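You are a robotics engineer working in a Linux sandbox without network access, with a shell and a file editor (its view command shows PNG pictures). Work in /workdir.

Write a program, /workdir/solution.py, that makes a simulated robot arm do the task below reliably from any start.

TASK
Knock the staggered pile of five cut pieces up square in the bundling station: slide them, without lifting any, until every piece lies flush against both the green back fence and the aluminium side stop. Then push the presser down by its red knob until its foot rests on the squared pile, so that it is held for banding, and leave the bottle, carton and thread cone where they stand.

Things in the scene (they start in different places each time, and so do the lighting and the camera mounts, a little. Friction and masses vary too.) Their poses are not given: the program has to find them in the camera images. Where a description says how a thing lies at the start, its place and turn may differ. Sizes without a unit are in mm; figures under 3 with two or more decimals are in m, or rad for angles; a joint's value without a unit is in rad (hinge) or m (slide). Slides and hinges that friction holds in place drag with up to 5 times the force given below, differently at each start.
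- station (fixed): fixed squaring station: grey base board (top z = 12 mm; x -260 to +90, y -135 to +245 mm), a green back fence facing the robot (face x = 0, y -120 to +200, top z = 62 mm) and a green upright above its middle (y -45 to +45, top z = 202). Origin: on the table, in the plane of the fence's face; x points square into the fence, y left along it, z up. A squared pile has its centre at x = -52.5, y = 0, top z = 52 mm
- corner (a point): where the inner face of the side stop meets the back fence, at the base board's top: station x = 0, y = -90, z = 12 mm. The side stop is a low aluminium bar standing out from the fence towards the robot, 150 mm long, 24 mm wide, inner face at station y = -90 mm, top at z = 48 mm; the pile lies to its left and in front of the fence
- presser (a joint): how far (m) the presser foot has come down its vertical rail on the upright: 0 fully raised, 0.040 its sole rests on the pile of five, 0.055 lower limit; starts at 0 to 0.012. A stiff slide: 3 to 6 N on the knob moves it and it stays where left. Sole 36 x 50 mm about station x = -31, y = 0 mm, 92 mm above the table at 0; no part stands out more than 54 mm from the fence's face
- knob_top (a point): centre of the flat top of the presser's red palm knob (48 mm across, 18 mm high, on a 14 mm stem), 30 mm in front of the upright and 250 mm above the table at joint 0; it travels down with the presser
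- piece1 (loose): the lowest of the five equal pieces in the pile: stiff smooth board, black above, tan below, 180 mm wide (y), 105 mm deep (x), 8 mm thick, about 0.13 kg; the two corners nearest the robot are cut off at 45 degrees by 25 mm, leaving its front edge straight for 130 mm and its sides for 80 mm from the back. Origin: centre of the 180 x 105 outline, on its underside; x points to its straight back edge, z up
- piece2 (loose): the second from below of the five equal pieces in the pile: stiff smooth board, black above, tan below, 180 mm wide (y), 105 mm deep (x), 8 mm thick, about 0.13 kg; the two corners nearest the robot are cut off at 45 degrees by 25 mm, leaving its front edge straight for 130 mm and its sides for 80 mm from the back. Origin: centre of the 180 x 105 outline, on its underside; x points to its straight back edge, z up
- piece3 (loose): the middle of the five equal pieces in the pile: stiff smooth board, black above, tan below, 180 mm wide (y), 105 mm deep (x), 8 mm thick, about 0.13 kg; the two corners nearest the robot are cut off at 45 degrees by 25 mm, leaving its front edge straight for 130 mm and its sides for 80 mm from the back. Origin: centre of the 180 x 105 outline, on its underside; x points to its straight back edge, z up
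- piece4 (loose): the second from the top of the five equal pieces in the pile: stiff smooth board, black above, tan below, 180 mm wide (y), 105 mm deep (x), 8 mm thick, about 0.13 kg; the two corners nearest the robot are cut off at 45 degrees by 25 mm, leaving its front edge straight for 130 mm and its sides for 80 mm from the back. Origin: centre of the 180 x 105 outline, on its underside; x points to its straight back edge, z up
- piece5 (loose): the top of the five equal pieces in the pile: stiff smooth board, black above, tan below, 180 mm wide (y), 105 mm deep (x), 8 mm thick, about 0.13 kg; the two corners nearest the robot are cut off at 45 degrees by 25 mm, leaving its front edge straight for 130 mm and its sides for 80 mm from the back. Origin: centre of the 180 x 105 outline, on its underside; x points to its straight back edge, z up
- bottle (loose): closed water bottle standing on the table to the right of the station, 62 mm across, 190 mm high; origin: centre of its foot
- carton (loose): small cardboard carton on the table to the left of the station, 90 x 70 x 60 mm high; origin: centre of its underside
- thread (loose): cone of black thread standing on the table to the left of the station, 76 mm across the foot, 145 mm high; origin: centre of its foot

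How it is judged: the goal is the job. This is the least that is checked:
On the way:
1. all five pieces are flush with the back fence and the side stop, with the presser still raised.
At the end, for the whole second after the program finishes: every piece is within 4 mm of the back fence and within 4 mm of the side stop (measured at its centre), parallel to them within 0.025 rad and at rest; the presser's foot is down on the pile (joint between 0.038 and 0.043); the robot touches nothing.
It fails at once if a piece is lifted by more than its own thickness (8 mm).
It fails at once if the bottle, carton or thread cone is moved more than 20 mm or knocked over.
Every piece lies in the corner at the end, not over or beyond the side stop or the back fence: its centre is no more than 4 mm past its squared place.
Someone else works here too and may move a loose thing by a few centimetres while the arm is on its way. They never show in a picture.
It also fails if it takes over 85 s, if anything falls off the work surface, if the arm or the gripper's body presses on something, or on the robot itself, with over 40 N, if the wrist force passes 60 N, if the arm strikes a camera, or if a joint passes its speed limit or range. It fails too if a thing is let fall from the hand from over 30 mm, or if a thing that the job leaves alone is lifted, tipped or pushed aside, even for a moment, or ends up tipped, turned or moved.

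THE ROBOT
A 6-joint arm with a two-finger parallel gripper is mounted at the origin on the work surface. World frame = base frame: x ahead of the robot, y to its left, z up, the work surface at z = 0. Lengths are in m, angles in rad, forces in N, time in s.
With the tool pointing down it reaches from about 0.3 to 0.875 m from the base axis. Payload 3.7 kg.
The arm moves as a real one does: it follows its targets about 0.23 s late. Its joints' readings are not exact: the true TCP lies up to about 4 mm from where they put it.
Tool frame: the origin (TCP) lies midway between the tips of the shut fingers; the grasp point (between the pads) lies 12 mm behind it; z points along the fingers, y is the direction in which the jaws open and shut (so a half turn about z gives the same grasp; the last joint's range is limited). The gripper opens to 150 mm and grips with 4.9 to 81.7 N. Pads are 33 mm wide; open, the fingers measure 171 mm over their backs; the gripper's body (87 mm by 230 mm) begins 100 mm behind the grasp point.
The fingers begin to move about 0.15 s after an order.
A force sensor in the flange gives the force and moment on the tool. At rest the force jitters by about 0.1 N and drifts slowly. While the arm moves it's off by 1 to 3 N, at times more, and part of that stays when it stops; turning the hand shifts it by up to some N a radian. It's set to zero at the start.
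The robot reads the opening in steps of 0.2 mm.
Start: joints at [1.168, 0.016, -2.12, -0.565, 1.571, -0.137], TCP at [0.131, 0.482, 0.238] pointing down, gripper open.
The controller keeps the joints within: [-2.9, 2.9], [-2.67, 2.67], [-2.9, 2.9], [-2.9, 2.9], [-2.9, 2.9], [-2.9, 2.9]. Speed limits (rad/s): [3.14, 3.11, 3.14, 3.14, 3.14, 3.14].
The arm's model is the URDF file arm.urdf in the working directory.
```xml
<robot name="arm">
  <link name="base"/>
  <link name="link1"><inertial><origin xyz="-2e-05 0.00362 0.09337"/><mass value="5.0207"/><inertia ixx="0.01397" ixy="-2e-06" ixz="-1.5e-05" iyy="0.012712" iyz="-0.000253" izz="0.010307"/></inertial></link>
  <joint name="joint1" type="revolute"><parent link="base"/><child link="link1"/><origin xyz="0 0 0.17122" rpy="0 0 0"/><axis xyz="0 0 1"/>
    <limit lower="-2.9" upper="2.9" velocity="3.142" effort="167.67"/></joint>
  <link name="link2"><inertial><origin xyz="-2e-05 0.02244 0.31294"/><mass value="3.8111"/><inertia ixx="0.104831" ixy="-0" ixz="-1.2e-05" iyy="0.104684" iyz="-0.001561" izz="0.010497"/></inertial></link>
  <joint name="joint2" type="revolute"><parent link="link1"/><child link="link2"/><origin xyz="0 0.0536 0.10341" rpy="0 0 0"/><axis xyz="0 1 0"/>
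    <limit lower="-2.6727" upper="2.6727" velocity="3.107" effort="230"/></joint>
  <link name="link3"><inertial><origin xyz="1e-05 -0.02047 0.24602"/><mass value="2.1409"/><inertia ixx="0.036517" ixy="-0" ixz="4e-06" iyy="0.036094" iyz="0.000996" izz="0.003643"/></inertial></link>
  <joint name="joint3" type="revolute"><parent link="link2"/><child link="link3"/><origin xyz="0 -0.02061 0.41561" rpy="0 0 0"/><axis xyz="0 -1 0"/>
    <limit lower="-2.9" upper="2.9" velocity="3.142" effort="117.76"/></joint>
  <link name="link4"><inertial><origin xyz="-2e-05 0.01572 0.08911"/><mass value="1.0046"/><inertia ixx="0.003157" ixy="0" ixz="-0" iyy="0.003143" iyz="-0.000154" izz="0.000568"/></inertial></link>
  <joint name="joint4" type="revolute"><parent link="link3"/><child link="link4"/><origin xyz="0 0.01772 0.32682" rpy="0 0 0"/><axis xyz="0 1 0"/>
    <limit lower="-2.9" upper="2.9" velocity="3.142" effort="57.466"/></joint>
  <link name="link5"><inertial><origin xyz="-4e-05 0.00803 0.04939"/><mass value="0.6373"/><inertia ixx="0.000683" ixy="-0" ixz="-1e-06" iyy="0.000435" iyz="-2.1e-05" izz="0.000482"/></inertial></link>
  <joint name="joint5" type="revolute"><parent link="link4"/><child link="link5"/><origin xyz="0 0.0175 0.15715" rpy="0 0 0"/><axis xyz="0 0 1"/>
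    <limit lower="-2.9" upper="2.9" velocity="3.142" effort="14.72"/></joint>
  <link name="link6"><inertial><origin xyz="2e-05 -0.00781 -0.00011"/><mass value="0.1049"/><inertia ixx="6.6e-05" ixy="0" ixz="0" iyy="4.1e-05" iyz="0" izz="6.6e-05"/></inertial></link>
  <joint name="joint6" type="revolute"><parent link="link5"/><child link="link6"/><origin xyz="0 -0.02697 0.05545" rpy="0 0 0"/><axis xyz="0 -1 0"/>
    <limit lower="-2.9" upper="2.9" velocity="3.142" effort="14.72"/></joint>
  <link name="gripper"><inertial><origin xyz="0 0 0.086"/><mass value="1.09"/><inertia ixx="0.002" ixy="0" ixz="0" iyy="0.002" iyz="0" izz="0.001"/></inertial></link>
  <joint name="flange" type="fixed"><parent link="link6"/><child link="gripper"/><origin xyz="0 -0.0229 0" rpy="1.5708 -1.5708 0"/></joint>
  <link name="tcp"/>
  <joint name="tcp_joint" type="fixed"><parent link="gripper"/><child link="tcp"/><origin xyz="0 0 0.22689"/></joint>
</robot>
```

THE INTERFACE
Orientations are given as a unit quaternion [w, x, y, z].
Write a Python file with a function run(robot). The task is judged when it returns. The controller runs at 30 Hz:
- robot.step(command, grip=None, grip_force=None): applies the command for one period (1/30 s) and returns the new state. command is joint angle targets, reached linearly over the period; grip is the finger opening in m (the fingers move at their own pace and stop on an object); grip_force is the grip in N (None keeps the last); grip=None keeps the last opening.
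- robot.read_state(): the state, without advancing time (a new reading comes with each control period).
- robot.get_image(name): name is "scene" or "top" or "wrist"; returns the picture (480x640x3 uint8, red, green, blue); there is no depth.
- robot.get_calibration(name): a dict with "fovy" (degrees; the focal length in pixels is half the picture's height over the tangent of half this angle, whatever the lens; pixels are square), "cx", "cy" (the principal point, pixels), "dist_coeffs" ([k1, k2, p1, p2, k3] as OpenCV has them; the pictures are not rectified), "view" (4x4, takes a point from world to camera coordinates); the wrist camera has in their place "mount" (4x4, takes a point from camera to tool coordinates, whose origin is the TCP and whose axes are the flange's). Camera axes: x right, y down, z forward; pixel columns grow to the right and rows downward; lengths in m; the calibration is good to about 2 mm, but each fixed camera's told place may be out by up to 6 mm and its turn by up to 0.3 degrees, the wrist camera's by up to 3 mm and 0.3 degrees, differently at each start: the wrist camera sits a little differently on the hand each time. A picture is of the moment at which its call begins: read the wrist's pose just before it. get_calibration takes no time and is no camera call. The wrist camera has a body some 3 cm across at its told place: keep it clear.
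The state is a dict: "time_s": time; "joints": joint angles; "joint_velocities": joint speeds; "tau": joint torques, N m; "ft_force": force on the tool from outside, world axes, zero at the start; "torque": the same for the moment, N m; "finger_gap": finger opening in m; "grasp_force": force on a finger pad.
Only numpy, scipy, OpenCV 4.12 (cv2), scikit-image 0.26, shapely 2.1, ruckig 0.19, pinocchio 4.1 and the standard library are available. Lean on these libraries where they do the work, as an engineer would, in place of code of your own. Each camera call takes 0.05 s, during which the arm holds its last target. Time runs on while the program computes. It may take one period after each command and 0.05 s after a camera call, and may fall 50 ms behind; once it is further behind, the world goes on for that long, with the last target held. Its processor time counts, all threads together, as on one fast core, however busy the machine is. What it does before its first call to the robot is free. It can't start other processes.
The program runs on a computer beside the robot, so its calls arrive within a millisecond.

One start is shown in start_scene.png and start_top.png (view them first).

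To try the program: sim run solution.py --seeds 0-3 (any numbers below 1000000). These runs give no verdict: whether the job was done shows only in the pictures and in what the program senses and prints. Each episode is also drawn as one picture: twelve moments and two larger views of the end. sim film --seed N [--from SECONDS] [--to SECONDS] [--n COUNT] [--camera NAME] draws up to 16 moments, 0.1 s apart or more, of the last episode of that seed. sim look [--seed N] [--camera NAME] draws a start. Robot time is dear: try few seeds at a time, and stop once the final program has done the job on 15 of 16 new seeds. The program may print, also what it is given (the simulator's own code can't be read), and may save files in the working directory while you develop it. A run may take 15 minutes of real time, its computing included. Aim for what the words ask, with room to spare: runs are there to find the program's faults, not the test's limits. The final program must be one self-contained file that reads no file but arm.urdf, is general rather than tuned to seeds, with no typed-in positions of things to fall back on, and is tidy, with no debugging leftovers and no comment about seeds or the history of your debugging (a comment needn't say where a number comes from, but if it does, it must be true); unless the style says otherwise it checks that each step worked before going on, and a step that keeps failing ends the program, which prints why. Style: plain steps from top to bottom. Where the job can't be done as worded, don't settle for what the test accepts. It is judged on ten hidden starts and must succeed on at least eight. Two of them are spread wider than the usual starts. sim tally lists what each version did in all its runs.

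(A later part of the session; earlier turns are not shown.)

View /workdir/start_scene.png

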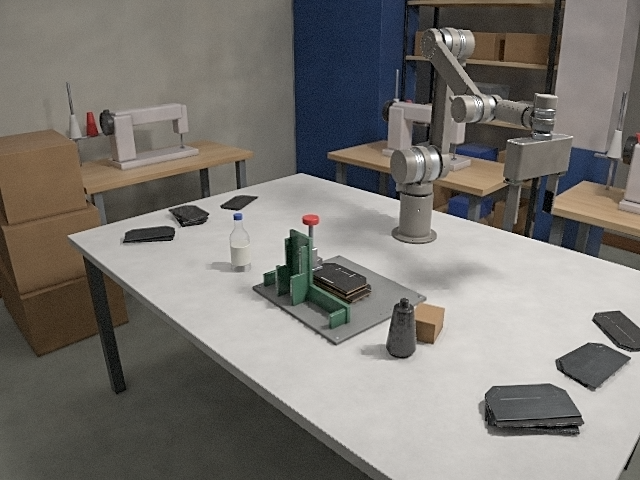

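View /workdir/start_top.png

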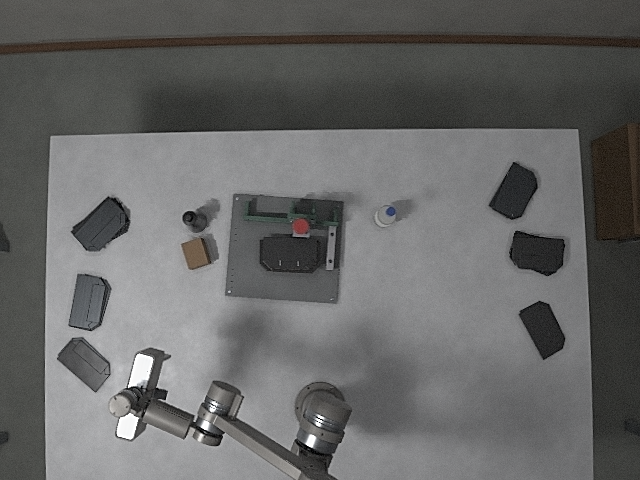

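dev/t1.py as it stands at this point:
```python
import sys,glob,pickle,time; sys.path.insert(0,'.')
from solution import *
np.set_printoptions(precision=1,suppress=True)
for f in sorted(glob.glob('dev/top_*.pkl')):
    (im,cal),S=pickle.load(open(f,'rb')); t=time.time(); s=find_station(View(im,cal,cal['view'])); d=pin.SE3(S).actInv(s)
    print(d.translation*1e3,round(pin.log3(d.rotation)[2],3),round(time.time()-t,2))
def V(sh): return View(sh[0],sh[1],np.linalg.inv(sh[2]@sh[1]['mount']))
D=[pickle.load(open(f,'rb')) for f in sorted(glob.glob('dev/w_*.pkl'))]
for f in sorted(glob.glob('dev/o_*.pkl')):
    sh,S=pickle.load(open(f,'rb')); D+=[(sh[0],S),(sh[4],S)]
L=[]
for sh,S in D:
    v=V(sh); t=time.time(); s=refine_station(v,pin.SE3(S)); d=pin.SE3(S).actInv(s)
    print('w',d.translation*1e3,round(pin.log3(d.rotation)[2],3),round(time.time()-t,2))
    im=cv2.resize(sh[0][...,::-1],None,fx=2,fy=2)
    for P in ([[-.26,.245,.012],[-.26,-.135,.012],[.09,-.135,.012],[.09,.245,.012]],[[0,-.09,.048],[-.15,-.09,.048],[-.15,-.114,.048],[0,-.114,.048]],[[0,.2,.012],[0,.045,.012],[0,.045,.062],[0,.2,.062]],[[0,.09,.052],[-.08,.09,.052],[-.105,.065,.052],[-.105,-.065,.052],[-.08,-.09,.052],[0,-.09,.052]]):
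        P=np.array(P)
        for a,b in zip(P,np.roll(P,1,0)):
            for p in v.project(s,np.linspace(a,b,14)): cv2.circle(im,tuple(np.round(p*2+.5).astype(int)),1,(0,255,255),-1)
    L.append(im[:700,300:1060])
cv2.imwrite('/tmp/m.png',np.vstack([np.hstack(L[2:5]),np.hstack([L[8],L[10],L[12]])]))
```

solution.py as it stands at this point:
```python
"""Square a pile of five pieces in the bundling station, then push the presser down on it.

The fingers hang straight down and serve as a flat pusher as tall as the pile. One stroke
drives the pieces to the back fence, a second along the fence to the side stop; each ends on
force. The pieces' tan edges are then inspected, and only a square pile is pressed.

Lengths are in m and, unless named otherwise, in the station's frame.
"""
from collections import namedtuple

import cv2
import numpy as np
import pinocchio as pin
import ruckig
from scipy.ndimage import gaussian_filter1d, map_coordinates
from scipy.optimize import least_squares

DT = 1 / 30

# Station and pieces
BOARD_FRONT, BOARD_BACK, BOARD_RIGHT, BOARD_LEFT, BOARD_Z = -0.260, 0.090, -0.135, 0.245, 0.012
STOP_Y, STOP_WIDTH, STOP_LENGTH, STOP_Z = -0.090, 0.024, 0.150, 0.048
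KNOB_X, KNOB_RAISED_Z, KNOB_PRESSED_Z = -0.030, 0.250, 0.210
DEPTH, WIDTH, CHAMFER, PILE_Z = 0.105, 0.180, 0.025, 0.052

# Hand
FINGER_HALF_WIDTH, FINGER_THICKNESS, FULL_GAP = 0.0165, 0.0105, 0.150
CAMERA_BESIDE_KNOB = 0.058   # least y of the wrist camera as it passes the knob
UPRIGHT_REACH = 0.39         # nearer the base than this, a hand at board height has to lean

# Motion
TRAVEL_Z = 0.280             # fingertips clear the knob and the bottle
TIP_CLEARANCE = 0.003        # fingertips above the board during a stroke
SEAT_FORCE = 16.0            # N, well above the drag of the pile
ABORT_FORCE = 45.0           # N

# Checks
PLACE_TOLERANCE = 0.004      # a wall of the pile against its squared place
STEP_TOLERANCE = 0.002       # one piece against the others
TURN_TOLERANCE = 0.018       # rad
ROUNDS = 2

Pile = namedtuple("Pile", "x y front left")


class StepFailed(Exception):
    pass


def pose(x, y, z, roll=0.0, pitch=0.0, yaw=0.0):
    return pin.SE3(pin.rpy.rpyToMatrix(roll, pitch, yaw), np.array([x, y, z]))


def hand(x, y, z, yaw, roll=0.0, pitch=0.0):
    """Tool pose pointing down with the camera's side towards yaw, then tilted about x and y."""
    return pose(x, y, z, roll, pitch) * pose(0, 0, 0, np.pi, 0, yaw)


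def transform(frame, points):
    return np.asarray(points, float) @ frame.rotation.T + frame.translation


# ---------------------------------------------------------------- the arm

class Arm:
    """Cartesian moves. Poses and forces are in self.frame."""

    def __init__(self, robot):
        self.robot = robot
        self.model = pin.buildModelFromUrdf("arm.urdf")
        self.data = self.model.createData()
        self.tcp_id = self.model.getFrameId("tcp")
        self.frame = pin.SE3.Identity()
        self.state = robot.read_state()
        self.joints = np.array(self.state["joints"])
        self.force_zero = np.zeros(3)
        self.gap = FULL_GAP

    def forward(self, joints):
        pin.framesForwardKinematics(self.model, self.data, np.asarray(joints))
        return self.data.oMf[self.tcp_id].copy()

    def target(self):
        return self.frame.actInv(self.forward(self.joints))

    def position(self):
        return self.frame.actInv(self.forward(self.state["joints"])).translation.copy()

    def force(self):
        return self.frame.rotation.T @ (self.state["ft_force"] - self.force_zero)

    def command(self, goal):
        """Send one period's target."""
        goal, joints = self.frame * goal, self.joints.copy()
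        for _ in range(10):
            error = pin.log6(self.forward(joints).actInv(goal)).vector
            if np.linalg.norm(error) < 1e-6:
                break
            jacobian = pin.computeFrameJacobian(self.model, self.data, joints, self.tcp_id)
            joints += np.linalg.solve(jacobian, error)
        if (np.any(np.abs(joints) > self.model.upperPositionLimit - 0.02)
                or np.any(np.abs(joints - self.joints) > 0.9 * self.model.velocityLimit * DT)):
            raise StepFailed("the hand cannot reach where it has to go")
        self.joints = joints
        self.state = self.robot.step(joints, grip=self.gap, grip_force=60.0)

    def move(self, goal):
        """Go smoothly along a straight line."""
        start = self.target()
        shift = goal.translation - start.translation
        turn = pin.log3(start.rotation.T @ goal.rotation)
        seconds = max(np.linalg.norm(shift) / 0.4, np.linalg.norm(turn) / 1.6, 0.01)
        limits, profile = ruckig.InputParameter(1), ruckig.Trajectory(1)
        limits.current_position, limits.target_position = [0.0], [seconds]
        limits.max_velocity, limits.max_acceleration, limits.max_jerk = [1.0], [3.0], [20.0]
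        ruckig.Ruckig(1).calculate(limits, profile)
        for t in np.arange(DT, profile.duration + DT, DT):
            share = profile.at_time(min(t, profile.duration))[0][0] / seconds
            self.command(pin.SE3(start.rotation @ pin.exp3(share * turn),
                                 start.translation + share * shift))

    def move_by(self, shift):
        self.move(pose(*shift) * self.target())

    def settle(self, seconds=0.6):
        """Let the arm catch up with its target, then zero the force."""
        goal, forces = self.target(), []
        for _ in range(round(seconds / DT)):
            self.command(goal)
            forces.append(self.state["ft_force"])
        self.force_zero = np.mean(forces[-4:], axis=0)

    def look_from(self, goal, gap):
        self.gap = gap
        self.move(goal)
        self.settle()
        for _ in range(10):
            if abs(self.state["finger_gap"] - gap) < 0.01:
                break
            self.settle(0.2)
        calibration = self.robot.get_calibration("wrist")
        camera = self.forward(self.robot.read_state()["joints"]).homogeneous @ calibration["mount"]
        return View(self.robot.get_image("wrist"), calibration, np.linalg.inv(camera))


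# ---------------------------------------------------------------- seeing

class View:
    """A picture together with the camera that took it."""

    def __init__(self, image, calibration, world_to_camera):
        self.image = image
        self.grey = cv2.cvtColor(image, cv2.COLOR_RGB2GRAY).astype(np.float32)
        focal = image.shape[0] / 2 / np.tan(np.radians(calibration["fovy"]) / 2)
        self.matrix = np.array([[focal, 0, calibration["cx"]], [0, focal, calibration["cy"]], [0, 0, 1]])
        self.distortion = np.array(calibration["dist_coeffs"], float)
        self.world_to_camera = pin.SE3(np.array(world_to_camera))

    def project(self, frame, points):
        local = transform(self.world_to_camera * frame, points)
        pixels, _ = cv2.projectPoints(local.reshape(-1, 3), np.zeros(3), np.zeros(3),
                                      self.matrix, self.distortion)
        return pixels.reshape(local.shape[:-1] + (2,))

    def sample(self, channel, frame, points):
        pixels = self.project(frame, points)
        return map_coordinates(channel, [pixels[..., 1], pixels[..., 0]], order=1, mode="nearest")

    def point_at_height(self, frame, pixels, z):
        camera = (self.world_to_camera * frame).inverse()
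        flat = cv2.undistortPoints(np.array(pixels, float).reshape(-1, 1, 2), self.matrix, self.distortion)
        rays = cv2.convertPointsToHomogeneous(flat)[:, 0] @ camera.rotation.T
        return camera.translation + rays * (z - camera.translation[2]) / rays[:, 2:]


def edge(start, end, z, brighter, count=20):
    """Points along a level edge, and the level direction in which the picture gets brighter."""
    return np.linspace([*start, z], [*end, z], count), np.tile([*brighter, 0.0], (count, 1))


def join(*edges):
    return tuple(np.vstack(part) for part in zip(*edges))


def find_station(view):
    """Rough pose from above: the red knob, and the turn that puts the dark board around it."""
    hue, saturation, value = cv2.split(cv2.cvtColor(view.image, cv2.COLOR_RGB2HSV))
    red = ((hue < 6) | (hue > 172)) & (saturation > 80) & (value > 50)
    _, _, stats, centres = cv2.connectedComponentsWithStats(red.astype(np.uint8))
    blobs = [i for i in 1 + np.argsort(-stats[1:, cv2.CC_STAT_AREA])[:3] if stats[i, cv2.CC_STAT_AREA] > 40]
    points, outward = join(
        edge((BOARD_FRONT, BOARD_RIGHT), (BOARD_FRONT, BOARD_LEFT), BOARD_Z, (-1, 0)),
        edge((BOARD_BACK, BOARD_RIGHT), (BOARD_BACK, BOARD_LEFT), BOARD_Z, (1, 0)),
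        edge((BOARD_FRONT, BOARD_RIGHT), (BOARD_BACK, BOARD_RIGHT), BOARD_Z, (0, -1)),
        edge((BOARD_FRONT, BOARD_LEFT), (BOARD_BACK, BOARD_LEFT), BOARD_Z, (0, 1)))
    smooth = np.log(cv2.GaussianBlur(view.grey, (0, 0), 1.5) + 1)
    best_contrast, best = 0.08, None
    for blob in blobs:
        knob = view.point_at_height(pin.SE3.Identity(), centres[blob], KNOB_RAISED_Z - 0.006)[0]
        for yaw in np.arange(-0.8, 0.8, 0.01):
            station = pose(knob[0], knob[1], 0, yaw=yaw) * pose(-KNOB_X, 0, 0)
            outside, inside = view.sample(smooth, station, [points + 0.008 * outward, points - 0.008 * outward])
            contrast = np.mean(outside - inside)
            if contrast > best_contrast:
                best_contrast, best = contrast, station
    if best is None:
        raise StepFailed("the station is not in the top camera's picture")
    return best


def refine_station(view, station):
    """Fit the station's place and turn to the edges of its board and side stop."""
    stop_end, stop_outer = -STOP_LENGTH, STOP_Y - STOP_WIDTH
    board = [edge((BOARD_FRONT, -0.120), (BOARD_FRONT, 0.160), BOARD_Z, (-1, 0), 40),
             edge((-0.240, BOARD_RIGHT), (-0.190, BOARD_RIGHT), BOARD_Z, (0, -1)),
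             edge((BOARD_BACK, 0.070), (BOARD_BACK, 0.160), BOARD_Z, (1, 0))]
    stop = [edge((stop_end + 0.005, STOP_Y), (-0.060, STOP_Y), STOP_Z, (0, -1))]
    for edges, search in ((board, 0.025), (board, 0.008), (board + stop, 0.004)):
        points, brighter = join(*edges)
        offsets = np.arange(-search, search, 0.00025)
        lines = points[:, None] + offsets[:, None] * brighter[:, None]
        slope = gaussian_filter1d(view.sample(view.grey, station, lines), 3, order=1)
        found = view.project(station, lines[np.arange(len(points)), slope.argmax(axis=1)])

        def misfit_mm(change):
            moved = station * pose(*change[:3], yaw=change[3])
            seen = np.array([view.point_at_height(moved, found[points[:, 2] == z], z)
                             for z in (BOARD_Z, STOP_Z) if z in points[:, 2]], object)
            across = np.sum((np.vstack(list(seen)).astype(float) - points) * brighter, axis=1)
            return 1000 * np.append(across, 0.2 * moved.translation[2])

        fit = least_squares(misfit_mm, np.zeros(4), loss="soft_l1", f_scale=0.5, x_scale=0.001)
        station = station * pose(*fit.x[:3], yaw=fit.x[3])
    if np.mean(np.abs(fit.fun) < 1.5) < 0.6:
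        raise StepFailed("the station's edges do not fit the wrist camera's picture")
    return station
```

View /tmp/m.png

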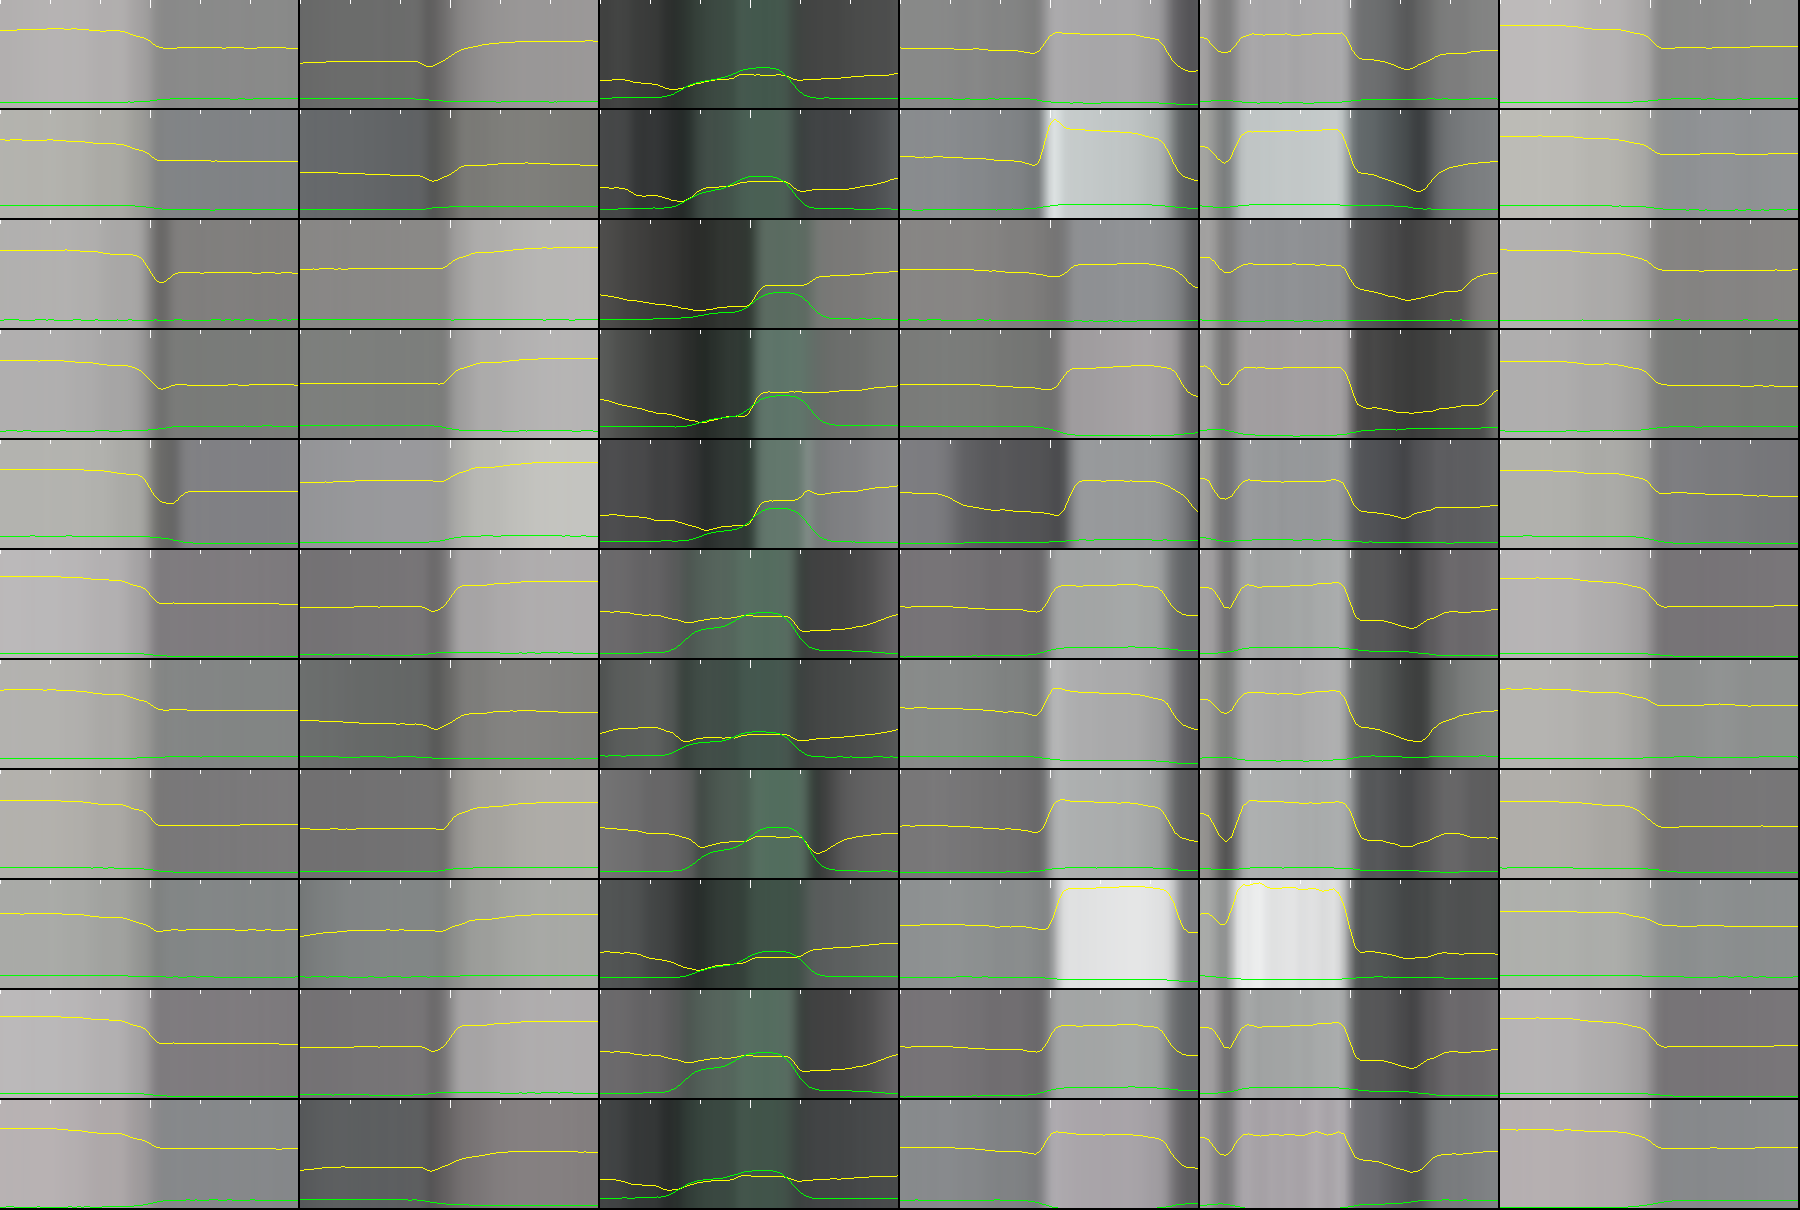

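```bash
cd /workdir; python3 - <<'E'
s=open('solution.py').read()
s=s[:s.index('def refine_station')]
s=s.replace("""        return camera.translation + rays * (z - camera.translation[2]) / rays[:, 2:]""","""        return camera.translation + rays * ((z - camera.translation[2]) / rays[:, 2])[:, None]""")
s=s.replace("""        self.image = image
        self.grey = cv2.cvtColor(image, cv2.COLOR_RGB2GRAY).astype(np.float32)
""","""        self.image = image
        red, green, blue = cv2.split(image.astype(np.float32))
        self.grey = (red + green + blue) / 3
        self.green = green - (red + blue) / 2
        self.tan = red - blue
""")
s=s.replace("KNOB_X, KNOB_RAISED","FENCE_THICKNESS, FENCE_Z = 0.012, 0.062\nKNOB_X, KNOB_RAISED",1)
a=s.index('def edge('); b=s.index('def find_station')
s=s[:a]+'''def edge(start, end, z, direction, count=20):
    """Points along a level edge, each with a level direction across the edge."""
    return np.linspace([*start, z], [*end, z], count), np.tile([*direction, 0.0], (count, 1))


'''+s[b:]
s=s.replace("""    points, outward = join(
        edge((BOARD_FRONT, BOARD_RIGHT), (BOARD_FRONT""","""    points, outward = np.hstack([
        edge((BOARD_FRONT, BOARD_RIGHT), (BOARD_FRONT""").replace("BOARD_Z, (0, 1)))","BOARD_Z, (0, 1))])")
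s+='''def fit_edges(view, station, edges, search):
    """Move the station so that each (channel, edge) lies where the channel rises most steeply."""
    offsets = np.arange(-search, search, 0.00025)
    pixels = []
    for channel, (points, rising) in edges:
        lines = points[:, None] + offsets[:, None] * rising[:, None]
        slope = gaussian_filter1d(view.sample(channel, station, lines), 4, order=1)
        pixels.extend(view.project(station, lines[np.arange(len(points)), slope.argmax(axis=1)]))
    points, rising = np.hstack([line for _, line in edges])

    def misfit_mm(change):
        moved = station * pose(*change[:3], yaw=change[3])
        across = np.sum((view.point_at_height(moved, pixels, points[:, 2]) - points) * rising, axis=1)
        return 1000 * np.append(across, 0.3 * moved.translation[2])

    fit = least_squares(misfit_mm, np.zeros(4), loss="soft_l1", f_scale=0.5, x_scale=0.001)
    return station * pose(*fit.x[:3], yaw=fit.x[3]), np.mean(np.abs(fit.fun) < 1.5)


def refine_station(view, station):
    """The board's rim is easy to find but fringed by shadow; the fence and side stop are exact."""
    end, outer = -STOP_LENGTH, STOP_Y - STOP_WIDTH
    rim = [(view.grey, edge((BOARD_FRONT, -0.120), (BOARD_FRONT, 0.180), BOARD_Z, (-1, 0), 40)),
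           (view.grey, edge((-0.240, BOARD_RIGHT), (-0.190, BOARD_RIGHT), BOARD_Z, (0, -1))),
           (view.grey, edge((BOARD_BACK, 0.070), (BOARD_BACK, 0.160), BOARD_Z, (1, 0)))]
    walls = [(view.green, edge((FENCE_THICKNESS, 0.065), (FENCE_THICKNESS, 0.170), FENCE_Z, (-1, 0), 40)),
             (view.grey, edge((end + 0.005, STOP_Y), (-0.055, STOP_Y), STOP_Z, (0, -1), 30)),
             (view.grey, edge((end, STOP_Y - 0.004), (end, outer + 0.004), STOP_Z, (1, 0), 10))]
    for edges, search in ((rim, 0.025), (rim, 0.010), (walls, 0.009), (walls, 0.004)):
        station, fitting = fit_edges(view, station, edges, search)
    if fitting < 0.7:
        raise StepFailed("the fence and side stop do not fit the wrist camera's picture")
    return station


def find_pile(view, station):
    """The pile's centre, and how far to the front and left any piece (or deep shadow) reaches."""
    step = 0.002
    x, y = np.meshgrid(np.arange(BOARD_FRONT + 0.008, 0, step), np.arange(STOP_Y, 0.220, step), indexing="ij")
    plan = view.sample(view.grey, station, np.dstack([x, y, np.full_like(x, (BOARD_Z + PILE_Z) / 2)]))

    def outline(dx, dy, grow=0.0):
        return ((np.abs(dx) <= DEPTH / 2 + grow) & (np.abs(dy) <= WIDTH / 2 + grow)
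                & (np.abs(dy) - dx <= (DEPTH + WIDTH) / 2 - CHAMFER + np.sqrt(2) * grow))

    offsets = step * np.mgrid[-40:41, -60:61]
    inside = outline(*offsets)
    ring = outline(*offsets, grow=0.020) & ~inside
    contrast = cv2.filter2D(np.log(plan + 1), -1, ring / ring.sum() - inside / inside.sum(),
                            borderType=cv2.BORDER_REPLICATE)
    contrast[(x > 0.004 - DEPTH / 2) | (y < -0.004)] = 0
    if contrast.max() < 0.1:
        raise StepFailed("no pile is seen on the station's board")
    best = contrast > 0.97 * contrast.max()
    centre_x, centre_y = x[best].mean(), y[best].mean()

    piece, near = outline(x - centre_x, y - centre_y), outline(x - centre_x, y - centre_y, grow=0.045)
    threshold = (np.median(plan[piece]) + np.median(plan[~near])) / 2
    dark = cv2.morphologyEx((plan < threshold).astype(np.uint8), cv2.MORPH_OPEN, np.ones((3, 3))) > 0
    pile = piece | (dark & near & (x < -0.040) & (y > STOP_Y + 0.035))
    return Pile(centre_x, centre_y, x[pile].min(), y[pile].max())


def measure_wall(view, station, start, end, outward):
    """Read the band of tan edges along one wall of the pile, seen from above and outside.

    Returns how far the wall stands out from its squared place, the largest step between
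    pieces (it shows as a black gap in the band, or as a band of the wrong height) and its turn.
    """
    camera = (view.world_to_camera * station).inverse().translation
    tan_top = PILE_Z - 0.001
    points, across = edge(start, end, tan_top, outward, 60)
    distance, height = (camera[:2] - start) @ outward, camera[2] - tan_top
    band_width = (tan_top - BOARD_Z) * distance / (camera[2] - BOARD_Z)
    step = 0.0002
    offsets = np.arange(-0.015, min(0.060, distance), step)
    lines = points[:, None] + offsets[:, None] * across[:, None]
    places, steps = [], []
    for half in np.split(view.sample(view.tan, station, lines), 2):
        profile = gaussian_filter1d(half.mean(axis=0), 2)
        level, peak = np.percentile(profile, [30, 92])
        if peak - level < 4:
            return np.inf, np.inf, np.inf
        band = offsets[profile > level + 0.45 * (peak - level)]
        places.append((band[0] + band[-1] - band_width) / 2)
        steps += [np.diff(band).max() - step, abs(band[-1] - band[0] - band_width)]
    return np.mean(places), max(steps), (places[1] - places[0]) / (np.linalg.norm(points[-1] - points[0]) / 2)


# ---------------------------------------------------------------- the steps

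def survey(arm):
    """A picture from high above the station, which lies between the open fingers."""
    return arm.look_from(hand(-0.116, 0.035, TRAVEL_Z, np.pi / 2), FULL_GAP)


def touch_board(arm, pose_at_height):
    """Lower the fingers to the board and return the height at which they touch it."""
    arm.move(pose_at_height(TRAVEL_Z))
    z = BOARD_Z + 0.009
    arm.move(pose_at_height(z))
    arm.settle()
    start = arm.position()[2]
    while arm.force()[2] < 4.0:
        z -= 0.005 * DT
        if z < BOARD_Z - 0.008:
            raise StepFailed("the fingers did not find the station's board")
        arm.command(pose_at_height(z))
    return BOARD_Z + 0.009 + arm.position()[2] - start


def stroke(arm, pose_at, length, direction):
    """Push along pose_at(travel, height) until the pile stands firm, expected after `length`.

    Returns how far short of that the stroke ended, and the height of the board.
    """
    board_z = touch_board(arm, lambda z: pose_at(0.0, z))
    z = board_z + TIP_CLEARANCE
    arm.command(pose_at(0.0, z))
    travel, firm_for = 0.0, 0.0
    while firm_for < 0.3 and travel < length + 0.010 and np.linalg.norm(arm.force()) < ABORT_FORCE:
        resistance = -arm.force() @ direction
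        firm_for = firm_for + DT if resistance > SEAT_FORCE else 0.0
        # The arm is stiff and follows late, so it slows ahead of the wall and as the force grows.
        speed = np.clip(0.8 * (length - travel - 0.004), 0.004, 0.030)
        travel += speed * np.clip((SEAT_FORCE + 3 - resistance) / 12, 0, 1) * DT
        arm.command(pose_at(travel, z))
    short = (pose_at(length, z).translation - arm.position()) @ direction
    back = max(travel - 0.015, 0.0)
    arm.move(pose_at(back, z))
    arm.move(pose_at(back, TRAVEL_Z))
    return short, board_z


def start_margin(distance_to_go):
    """Room left between fingers and pile on the way down; a loose pile gets more."""
    return 0.035 if distance_to_go > 0.012 else 0.020


def push_to_fence(arm, pile):
    """Push the front edge with the fingers' sides.

    The wrist camera leads here and must pass left of the knob. The fingers straddle the pile's
    centre as widely as that allows; failing that, the right one pushes just left of the centre.
    """
    least_middle = CAMERA_BESIDE_KNOB + arm.robot.get_calibration("wrist")["mount"][1][3]
    half_span = 0.050
    right = np.clip(2 * least_middle - (pile.y + half_span), pile.y - half_span, max(pile.y, 0.012))
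    left = max(pile.y + half_span, 2 * least_middle - right)
    arm.gap = left - right - FINGER_THICKNESS
    middle = (left + right) / 2
    start = max(pile.front - start_margin(-DEPTH - pile.front), BOARD_FRONT + 0.015)

    def pose_at(travel, z):
        face = start + travel
        reach = np.linalg.norm(transform(arm.frame, [face - FINGER_HALF_WIDTH, middle, 0])[:2])
        lean = np.clip((UPRIGHT_REACH - reach) / 0.33, 0, 0.4)
        return pose(face, middle, z, pitch=lean) * hand(-FINGER_HALF_WIDTH, 0, 0, yaw=0)

    return stroke(arm, pose_at, -DEPTH - start, np.array([1.0, 0, 0]))


def push_to_stop(arm, pile):
    """Push the left edge with both fingers, bearing slightly towards the fence."""
    arm.gap = 0.030
    start = min(pile.left + start_margin(pile.left - WIDTH / 2), BOARD_LEFT - 0.015)
    length = start - WIDTH / 2

    def pose_at(travel, z):
        return hand(-0.045 - 0.02 * (length - travel), start - travel + FINGER_HALF_WIDTH, z, np.pi / 2)

    return stroke(arm, pose_at, length, np.array([0, -1.0, 0]))


def pile_is_square(arm):
    """Inspect the pile's front and left walls from low down at the front left."""
    arm.move(hand(-0.195, 0.085, TRAVEL_Z, np.pi / 2))
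    view = arm.look_from(hand(-0.195, 0.085, 0.130, np.pi / 2, roll=-0.30), 0.0)
    arm.move(hand(-0.195, 0.085, TRAVEL_Z, np.pi / 2))
    walls = {"front": ((-DEPTH, -0.055), (-DEPTH, 0.055), (-1, 0)),
             "left": ((-0.075, WIDTH / 2), (-0.010, WIDTH / 2), (0, 1))}
    square = True
    for name, wall in walls.items():
        place, step, turn = measure_wall(view, arm.frame, *wall)
        print(f"{name} wall: {1000 * place:.1f} mm out, steps {1000 * step:.1f} mm, turned {turn:.3f} rad")
        square &= abs(place) < PLACE_TOLERANCE and step < STEP_TOLERANCE
        square &= name == "left" or abs(turn) < TURN_TOLERANCE
    return square


def press_knob(arm, board_z):
    """Push the knob down until the force rises above the slide's drag; return how far short it is."""
    pressed = KNOB_PRESSED_Z + board_z - BOARD_Z
    place = np.array([KNOB_X, 0.0, pressed + KNOB_RAISED_Z - KNOB_PRESSED_Z + 0.008])
    arm.gap = 0.0
    arm.move(hand(KNOB_X, 0, TRAVEL_Z, np.pi / 2))
    arm.move(hand(*place, np.pi / 2))
    arm.settle()
    drags, limit = [], ABORT_FORCE - 5
    while arm.force()[2] < limit and np.linalg.norm(arm.force()) < ABORT_FORCE + 5 and place[2] > pressed - 0.008:
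        to_go = place[2] - pressed
        if 0.008 < to_go < 0.020:
            drags.append(arm.force()[2])
        elif drags:
            limit = min(limit, np.median(drags) + 8.0)
        place[2] -= np.clip(to_go - 0.002, 0.002, 0.010) * DT
        place[:2] += 0.0001 * arm.force()[:2] * DT   # give way sideways, so no side load builds up
        arm.command(hand(*place, np.pi / 2))
    short = arm.position()[2] - pressed
    print(f"presser: stopped {1000 * short:.1f} mm short at {arm.force()[2]:.0f} N")
    arm.command(hand(*arm.position(), np.pi / 2))
    arm.move(hand(KNOB_X, 0, TRAVEL_Z, np.pi / 2))
    return short


def do_job(robot):
    arm = Arm(robot)

    # 1. Find the station: roughly from the top camera, then exactly from the wrist.
    calibration = robot.get_calibration("top")
    arm.frame = find_station(View(robot.get_image("top"), calibration, calibration["view"]))
    arm.frame = refine_station(survey(arm), arm.frame)

    # 2. Square the pile, looking afresh before each stroke.
    for _ in range(ROUNDS):
        fence_short, _ = push_to_fence(arm, find_pile(survey(arm), arm.frame))
        stop_short, board_z = push_to_stop(arm, find_pile(survey(arm), arm.frame))
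        print(f"strokes ended {1000 * fence_short:.1f} mm short (fence), {1000 * stop_short:.1f} mm short (stop)")
        if pile_is_square(arm):
            break
    else:
        raise StepFailed("the pile is still not square, so the presser is left up")

    # 3. Press.
    for _ in range(2):
        if abs(press_knob(arm, board_z)) < 0.003:
            break
    else:
        raise StepFailed("the presser does not come to rest at the pile's height")
    arm.settle()


def run(robot):
    try:
        do_job(robot)
        print("done: the pile is square and held")
    except StepFailed as reason:
        print(f"stopped: {reason}")
'''
open('solution.py','w').write(s)
E
cat > dev/t1.py <<'E'
import sys,glob,pickle,time; sys.path.insert(0,'.')
from solution import *
np.set_printoptions(precision=1,suppress=True)
def V(sh): return View(sh[0],sh[1],np.linalg.inv(sh[2]@sh[1]['mount']))
D=[pickle.load(open(f,'rb')) for f in sorted(glob.glob('dev/w_*.pkl'))]
for f in sorted(glob.glob('dev/o_*.pkl')):
    sh,S=pickle.load(open(f,'rb')); D+=[(sh[0],S),(sh[4],S)]
    s=refine_station(V(sh[0]),pin.SE3(S))
    for k in (1,2,3): print(np.array(measure_wall(V(sh[k]),s,(-DEPTH, -0.04), (-DEPTH, 0.055), (-1, 0)))*1e3,np.array(measure_wall(V(sh[k]),s,(-0.075, WIDTH / 2), (-0.010, WIDTH / 2), (0, 1)))*1e3)
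L=[]
for sh,S in D:
    v=V(sh); t=time.time(); s=refine_station(v,pin.SE3(S)); d=pin.SE3(S).actInv(s); p=find_pile(v,s)
    print('w',d.translation*1e3,round(pin.log3(d.rotation)[2],3),round(time.time()-t,2),np.array(p)*1e3)
    im=sh[0][...,::-1].copy()
    O=np.array([[0,.09,.052],[-.08,.09,.052],[-.105,.065,.052],[-.105,-.065,.052],[-.08,-.09,.052],[0,-.09,.052]])
    for P in ([[0,-.09,.048],[-.15,-.09,.048],[-.15,-.114,.048],[0,-.114,.048]],[[0,.2,.012],[0,.045,.012],[0,.045,.062],[0,.2,.062]],O+[p.x+.0525,p.y,-.02],[[p.front,-.05,.032],[p.front,p.left,.032],[0,p.left,.032],[p.front,p.left,.032]]):
        P=np.array(P)
        for a,b in zip(P,np.roll(P,1,0)):
            for q in v.project(s,np.linspace(a,b,24)): cv2.circle(im,tuple(np.round(q).astype(int)),0,(0,255,255),-1)
    L.append(cv2.resize(im[:350,150:530],None,fx=1.3,fy=1.3))
del L[9]
cv2.imwrite('/tmp/m.png',np.vstack([np.hstack(L[k:k+4]) for k in (0,4,8)]))
E
python3 dev/t1.py
```

View /tmp/m.png

```text
[inf inf inf] [inf inf inf]
[-1.3  1.3 40. ] [40.1  6.2  0. ]
[0.8 3.1 4.2] [  0.6   0.7 -24.6]
[inf inf inf] [inf inf inf]
[ -4.6  12.9 166.3] [inf inf inf]
[0.  0.3 6.3] [  0.1   0.6 -24.6]
w [ 4.1 -1.   0.5] -0.012 0.03 [ -94.5   72.  -148.   166. ]
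w [2.  1.9 2.5] 0.003 0.02 [ -94.8   55.6 -148.   150. ]
w [ 5.1 -8.3 -1. ] -0.005 0.02 [-102.   49. -168.  164.]
w [ 1.9 -3.7  1.1] -0.002 0.02 [ -92.6   65.  -168.   154. ]
w [1.2 1.9 0.2] 0.004 0.03 [-136.    45.6 -190.   164. ]
w [  2.7 -14.4   0.2] 0.001 0.02 [-117.8   51.2 -170.   142. ]
w [13.3  1.3  0.3] 0.001 0.02 [-107.8   63.3 -162.   168. ]
w [ 4.2  3.  -1. ] 0.002 0.02 [-127.8   54.  -180.   146. ]
w [-1.1 -2.9  1.6] 0.001 0.03 [-122.3   63.1 -174.   170. ]
w [  2.7 -14.4   0.2] 0.001 0.03 [-117.8   51.2 -170.   142. ]
w [  2.8 -16.3  -2.5] -0.004 0.03 [ -59.     4.5 -110.    94. ]
w [ 8.4  2.6 -0.7] 0.006 0.03 [ -98.6   47.1 -150.   156. ]
w [ 8.6  1.2 -2.9] 0.003 0.03 [ -59.    12.5 -110.   104. ]
```

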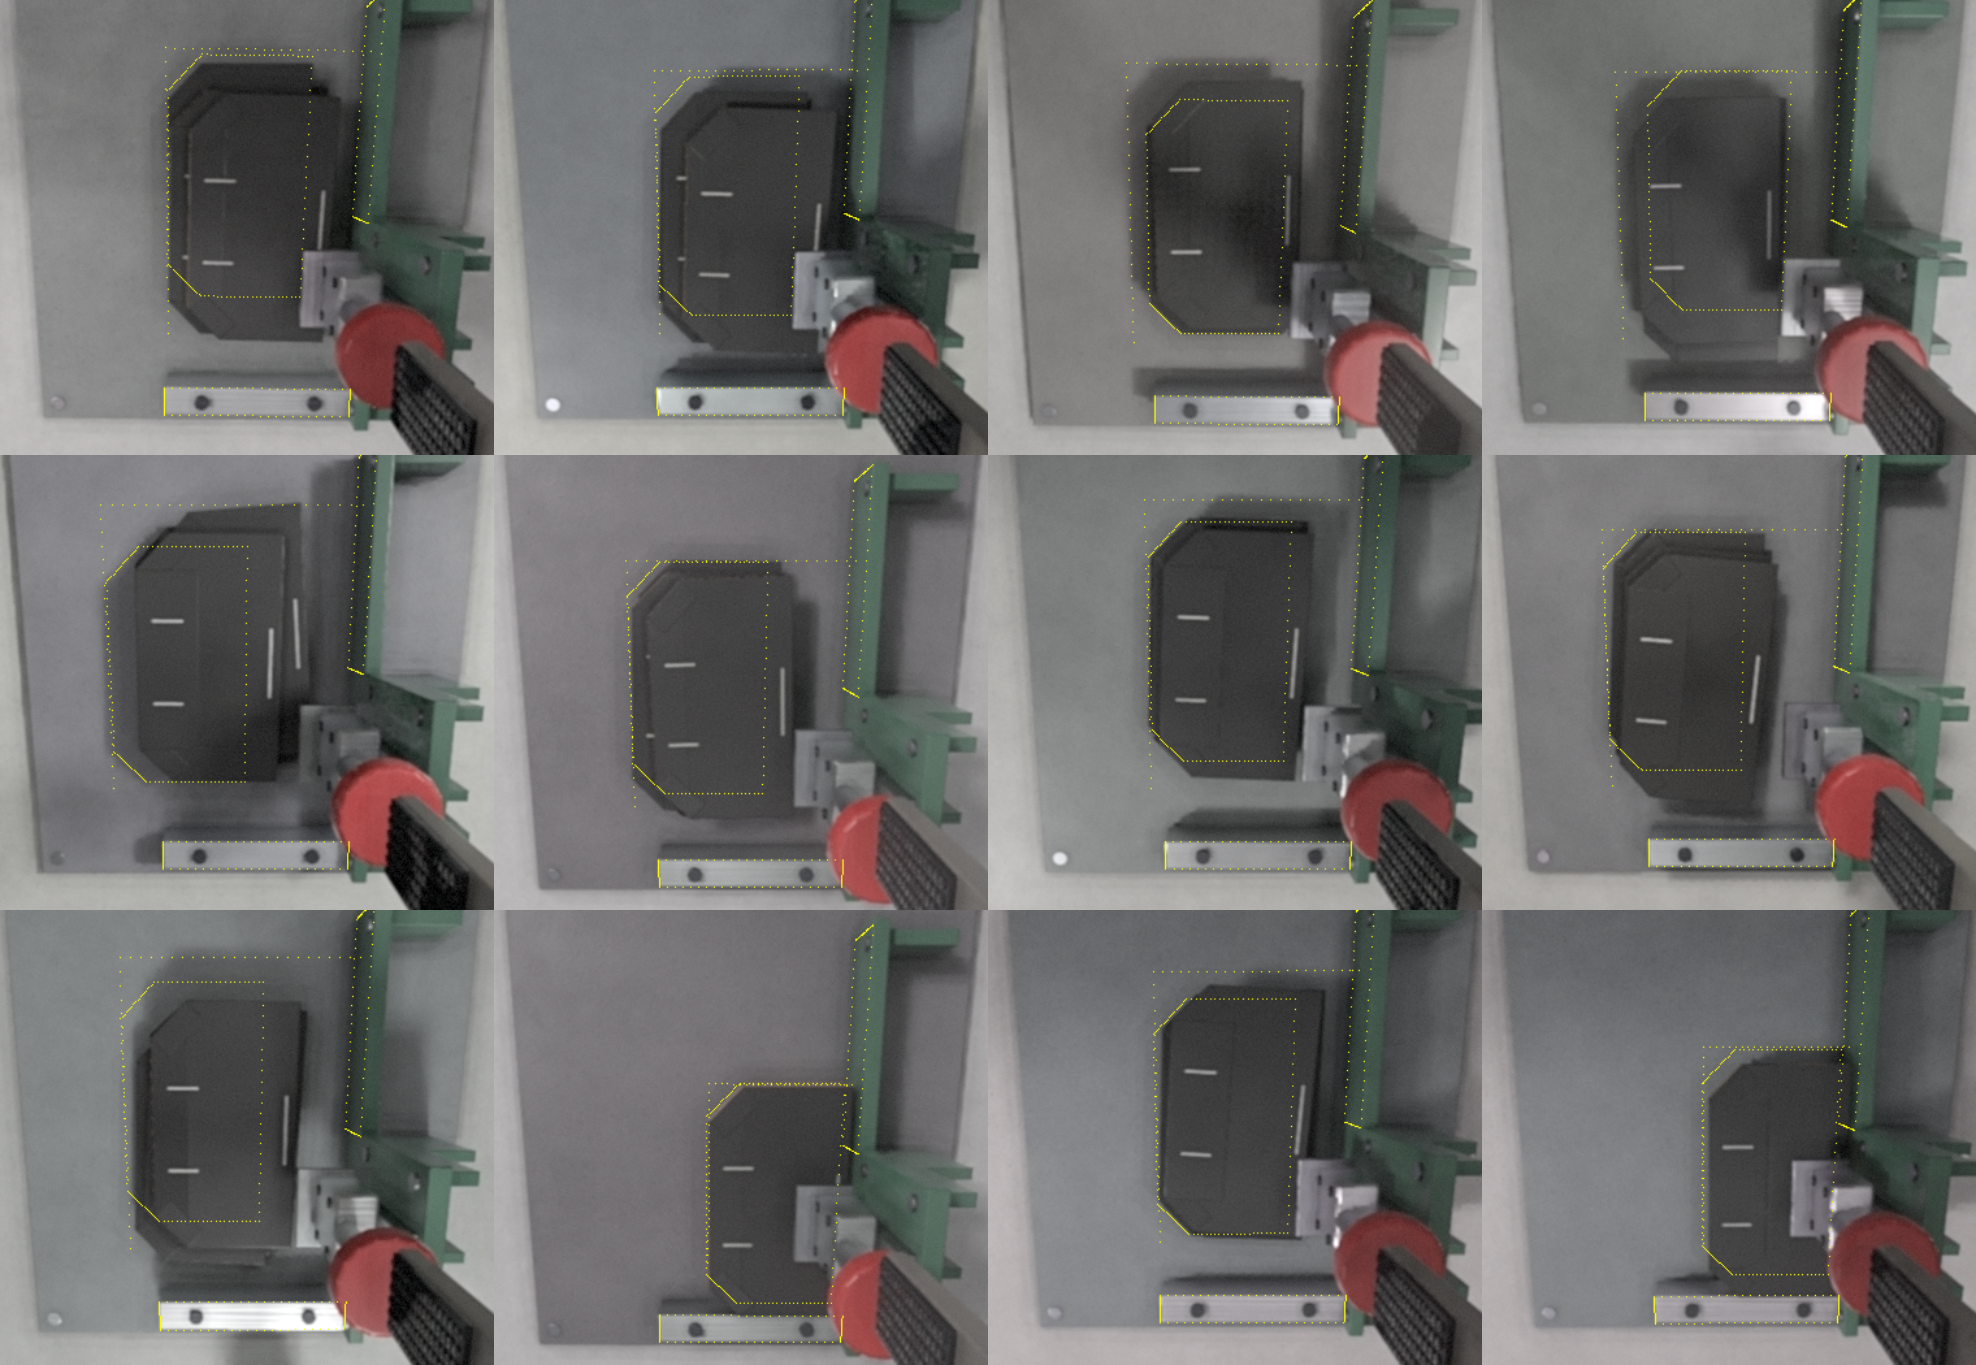

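```bash
cd /workdir; cat > dev/t3.py <<'E'
import sys,glob,pickle,time; sys.path.insert(0,'.')
from solution import *
def V(sh): return View(sh[0],sh[1],np.linalg.inv(sh[2]@sh[1]['mount']))
rows=[]
for f in sorted(glob.glob('dev/o_*.pkl')):
    sh,S=pickle.load(open(f,'rb'))
    s=refine_station(V(sh[0]),pin.SE3(S))
    for k in (2,3):
        v=V(sh[k]); r=[]
        for a,b,n in (((-DEPTH,-.04),(-DEPTH,0),(-1,0)),((-DEPTH,0),(-DEPTH,.055),(-1,0)),((-.075,.09),(-.04,.09),(0,1)),((-.04,.09),(-.01,.09),(0,1))):
            p,n=edge(a,b,.051,n,30); o=np.arange(-.015,.065,.0002); L=p[:,None]+o[:,None]*n[:,None]
            c=np.stack([v.sample(v.image[...,k].astype(float),s,L).mean(0) for k in (2,1,0)],1)
            t=np.tile(c,(220,1,1)).astype('u1').copy(); t[:8,75]=255; t[:4,::25]=255
            cv2.polylines(t,[np.c_[np.arange(400),220-c.mean(1)*1.2].astype(int)],False,(0,255,255))
            cv2.polylines(t,[np.c_[np.arange(400),190-(c[:,2]-c[:,0])*3].astype(int)],False,(0,0,255))
            t[:,-2:]=0; t[-2:]=0; r.append(t)
        rows.append(np.hstack(r))
cv2.imwrite('/tmp/m.png',np.vstack(rows))
E
python3 dev/t3.py
```

View /tmp/m.png

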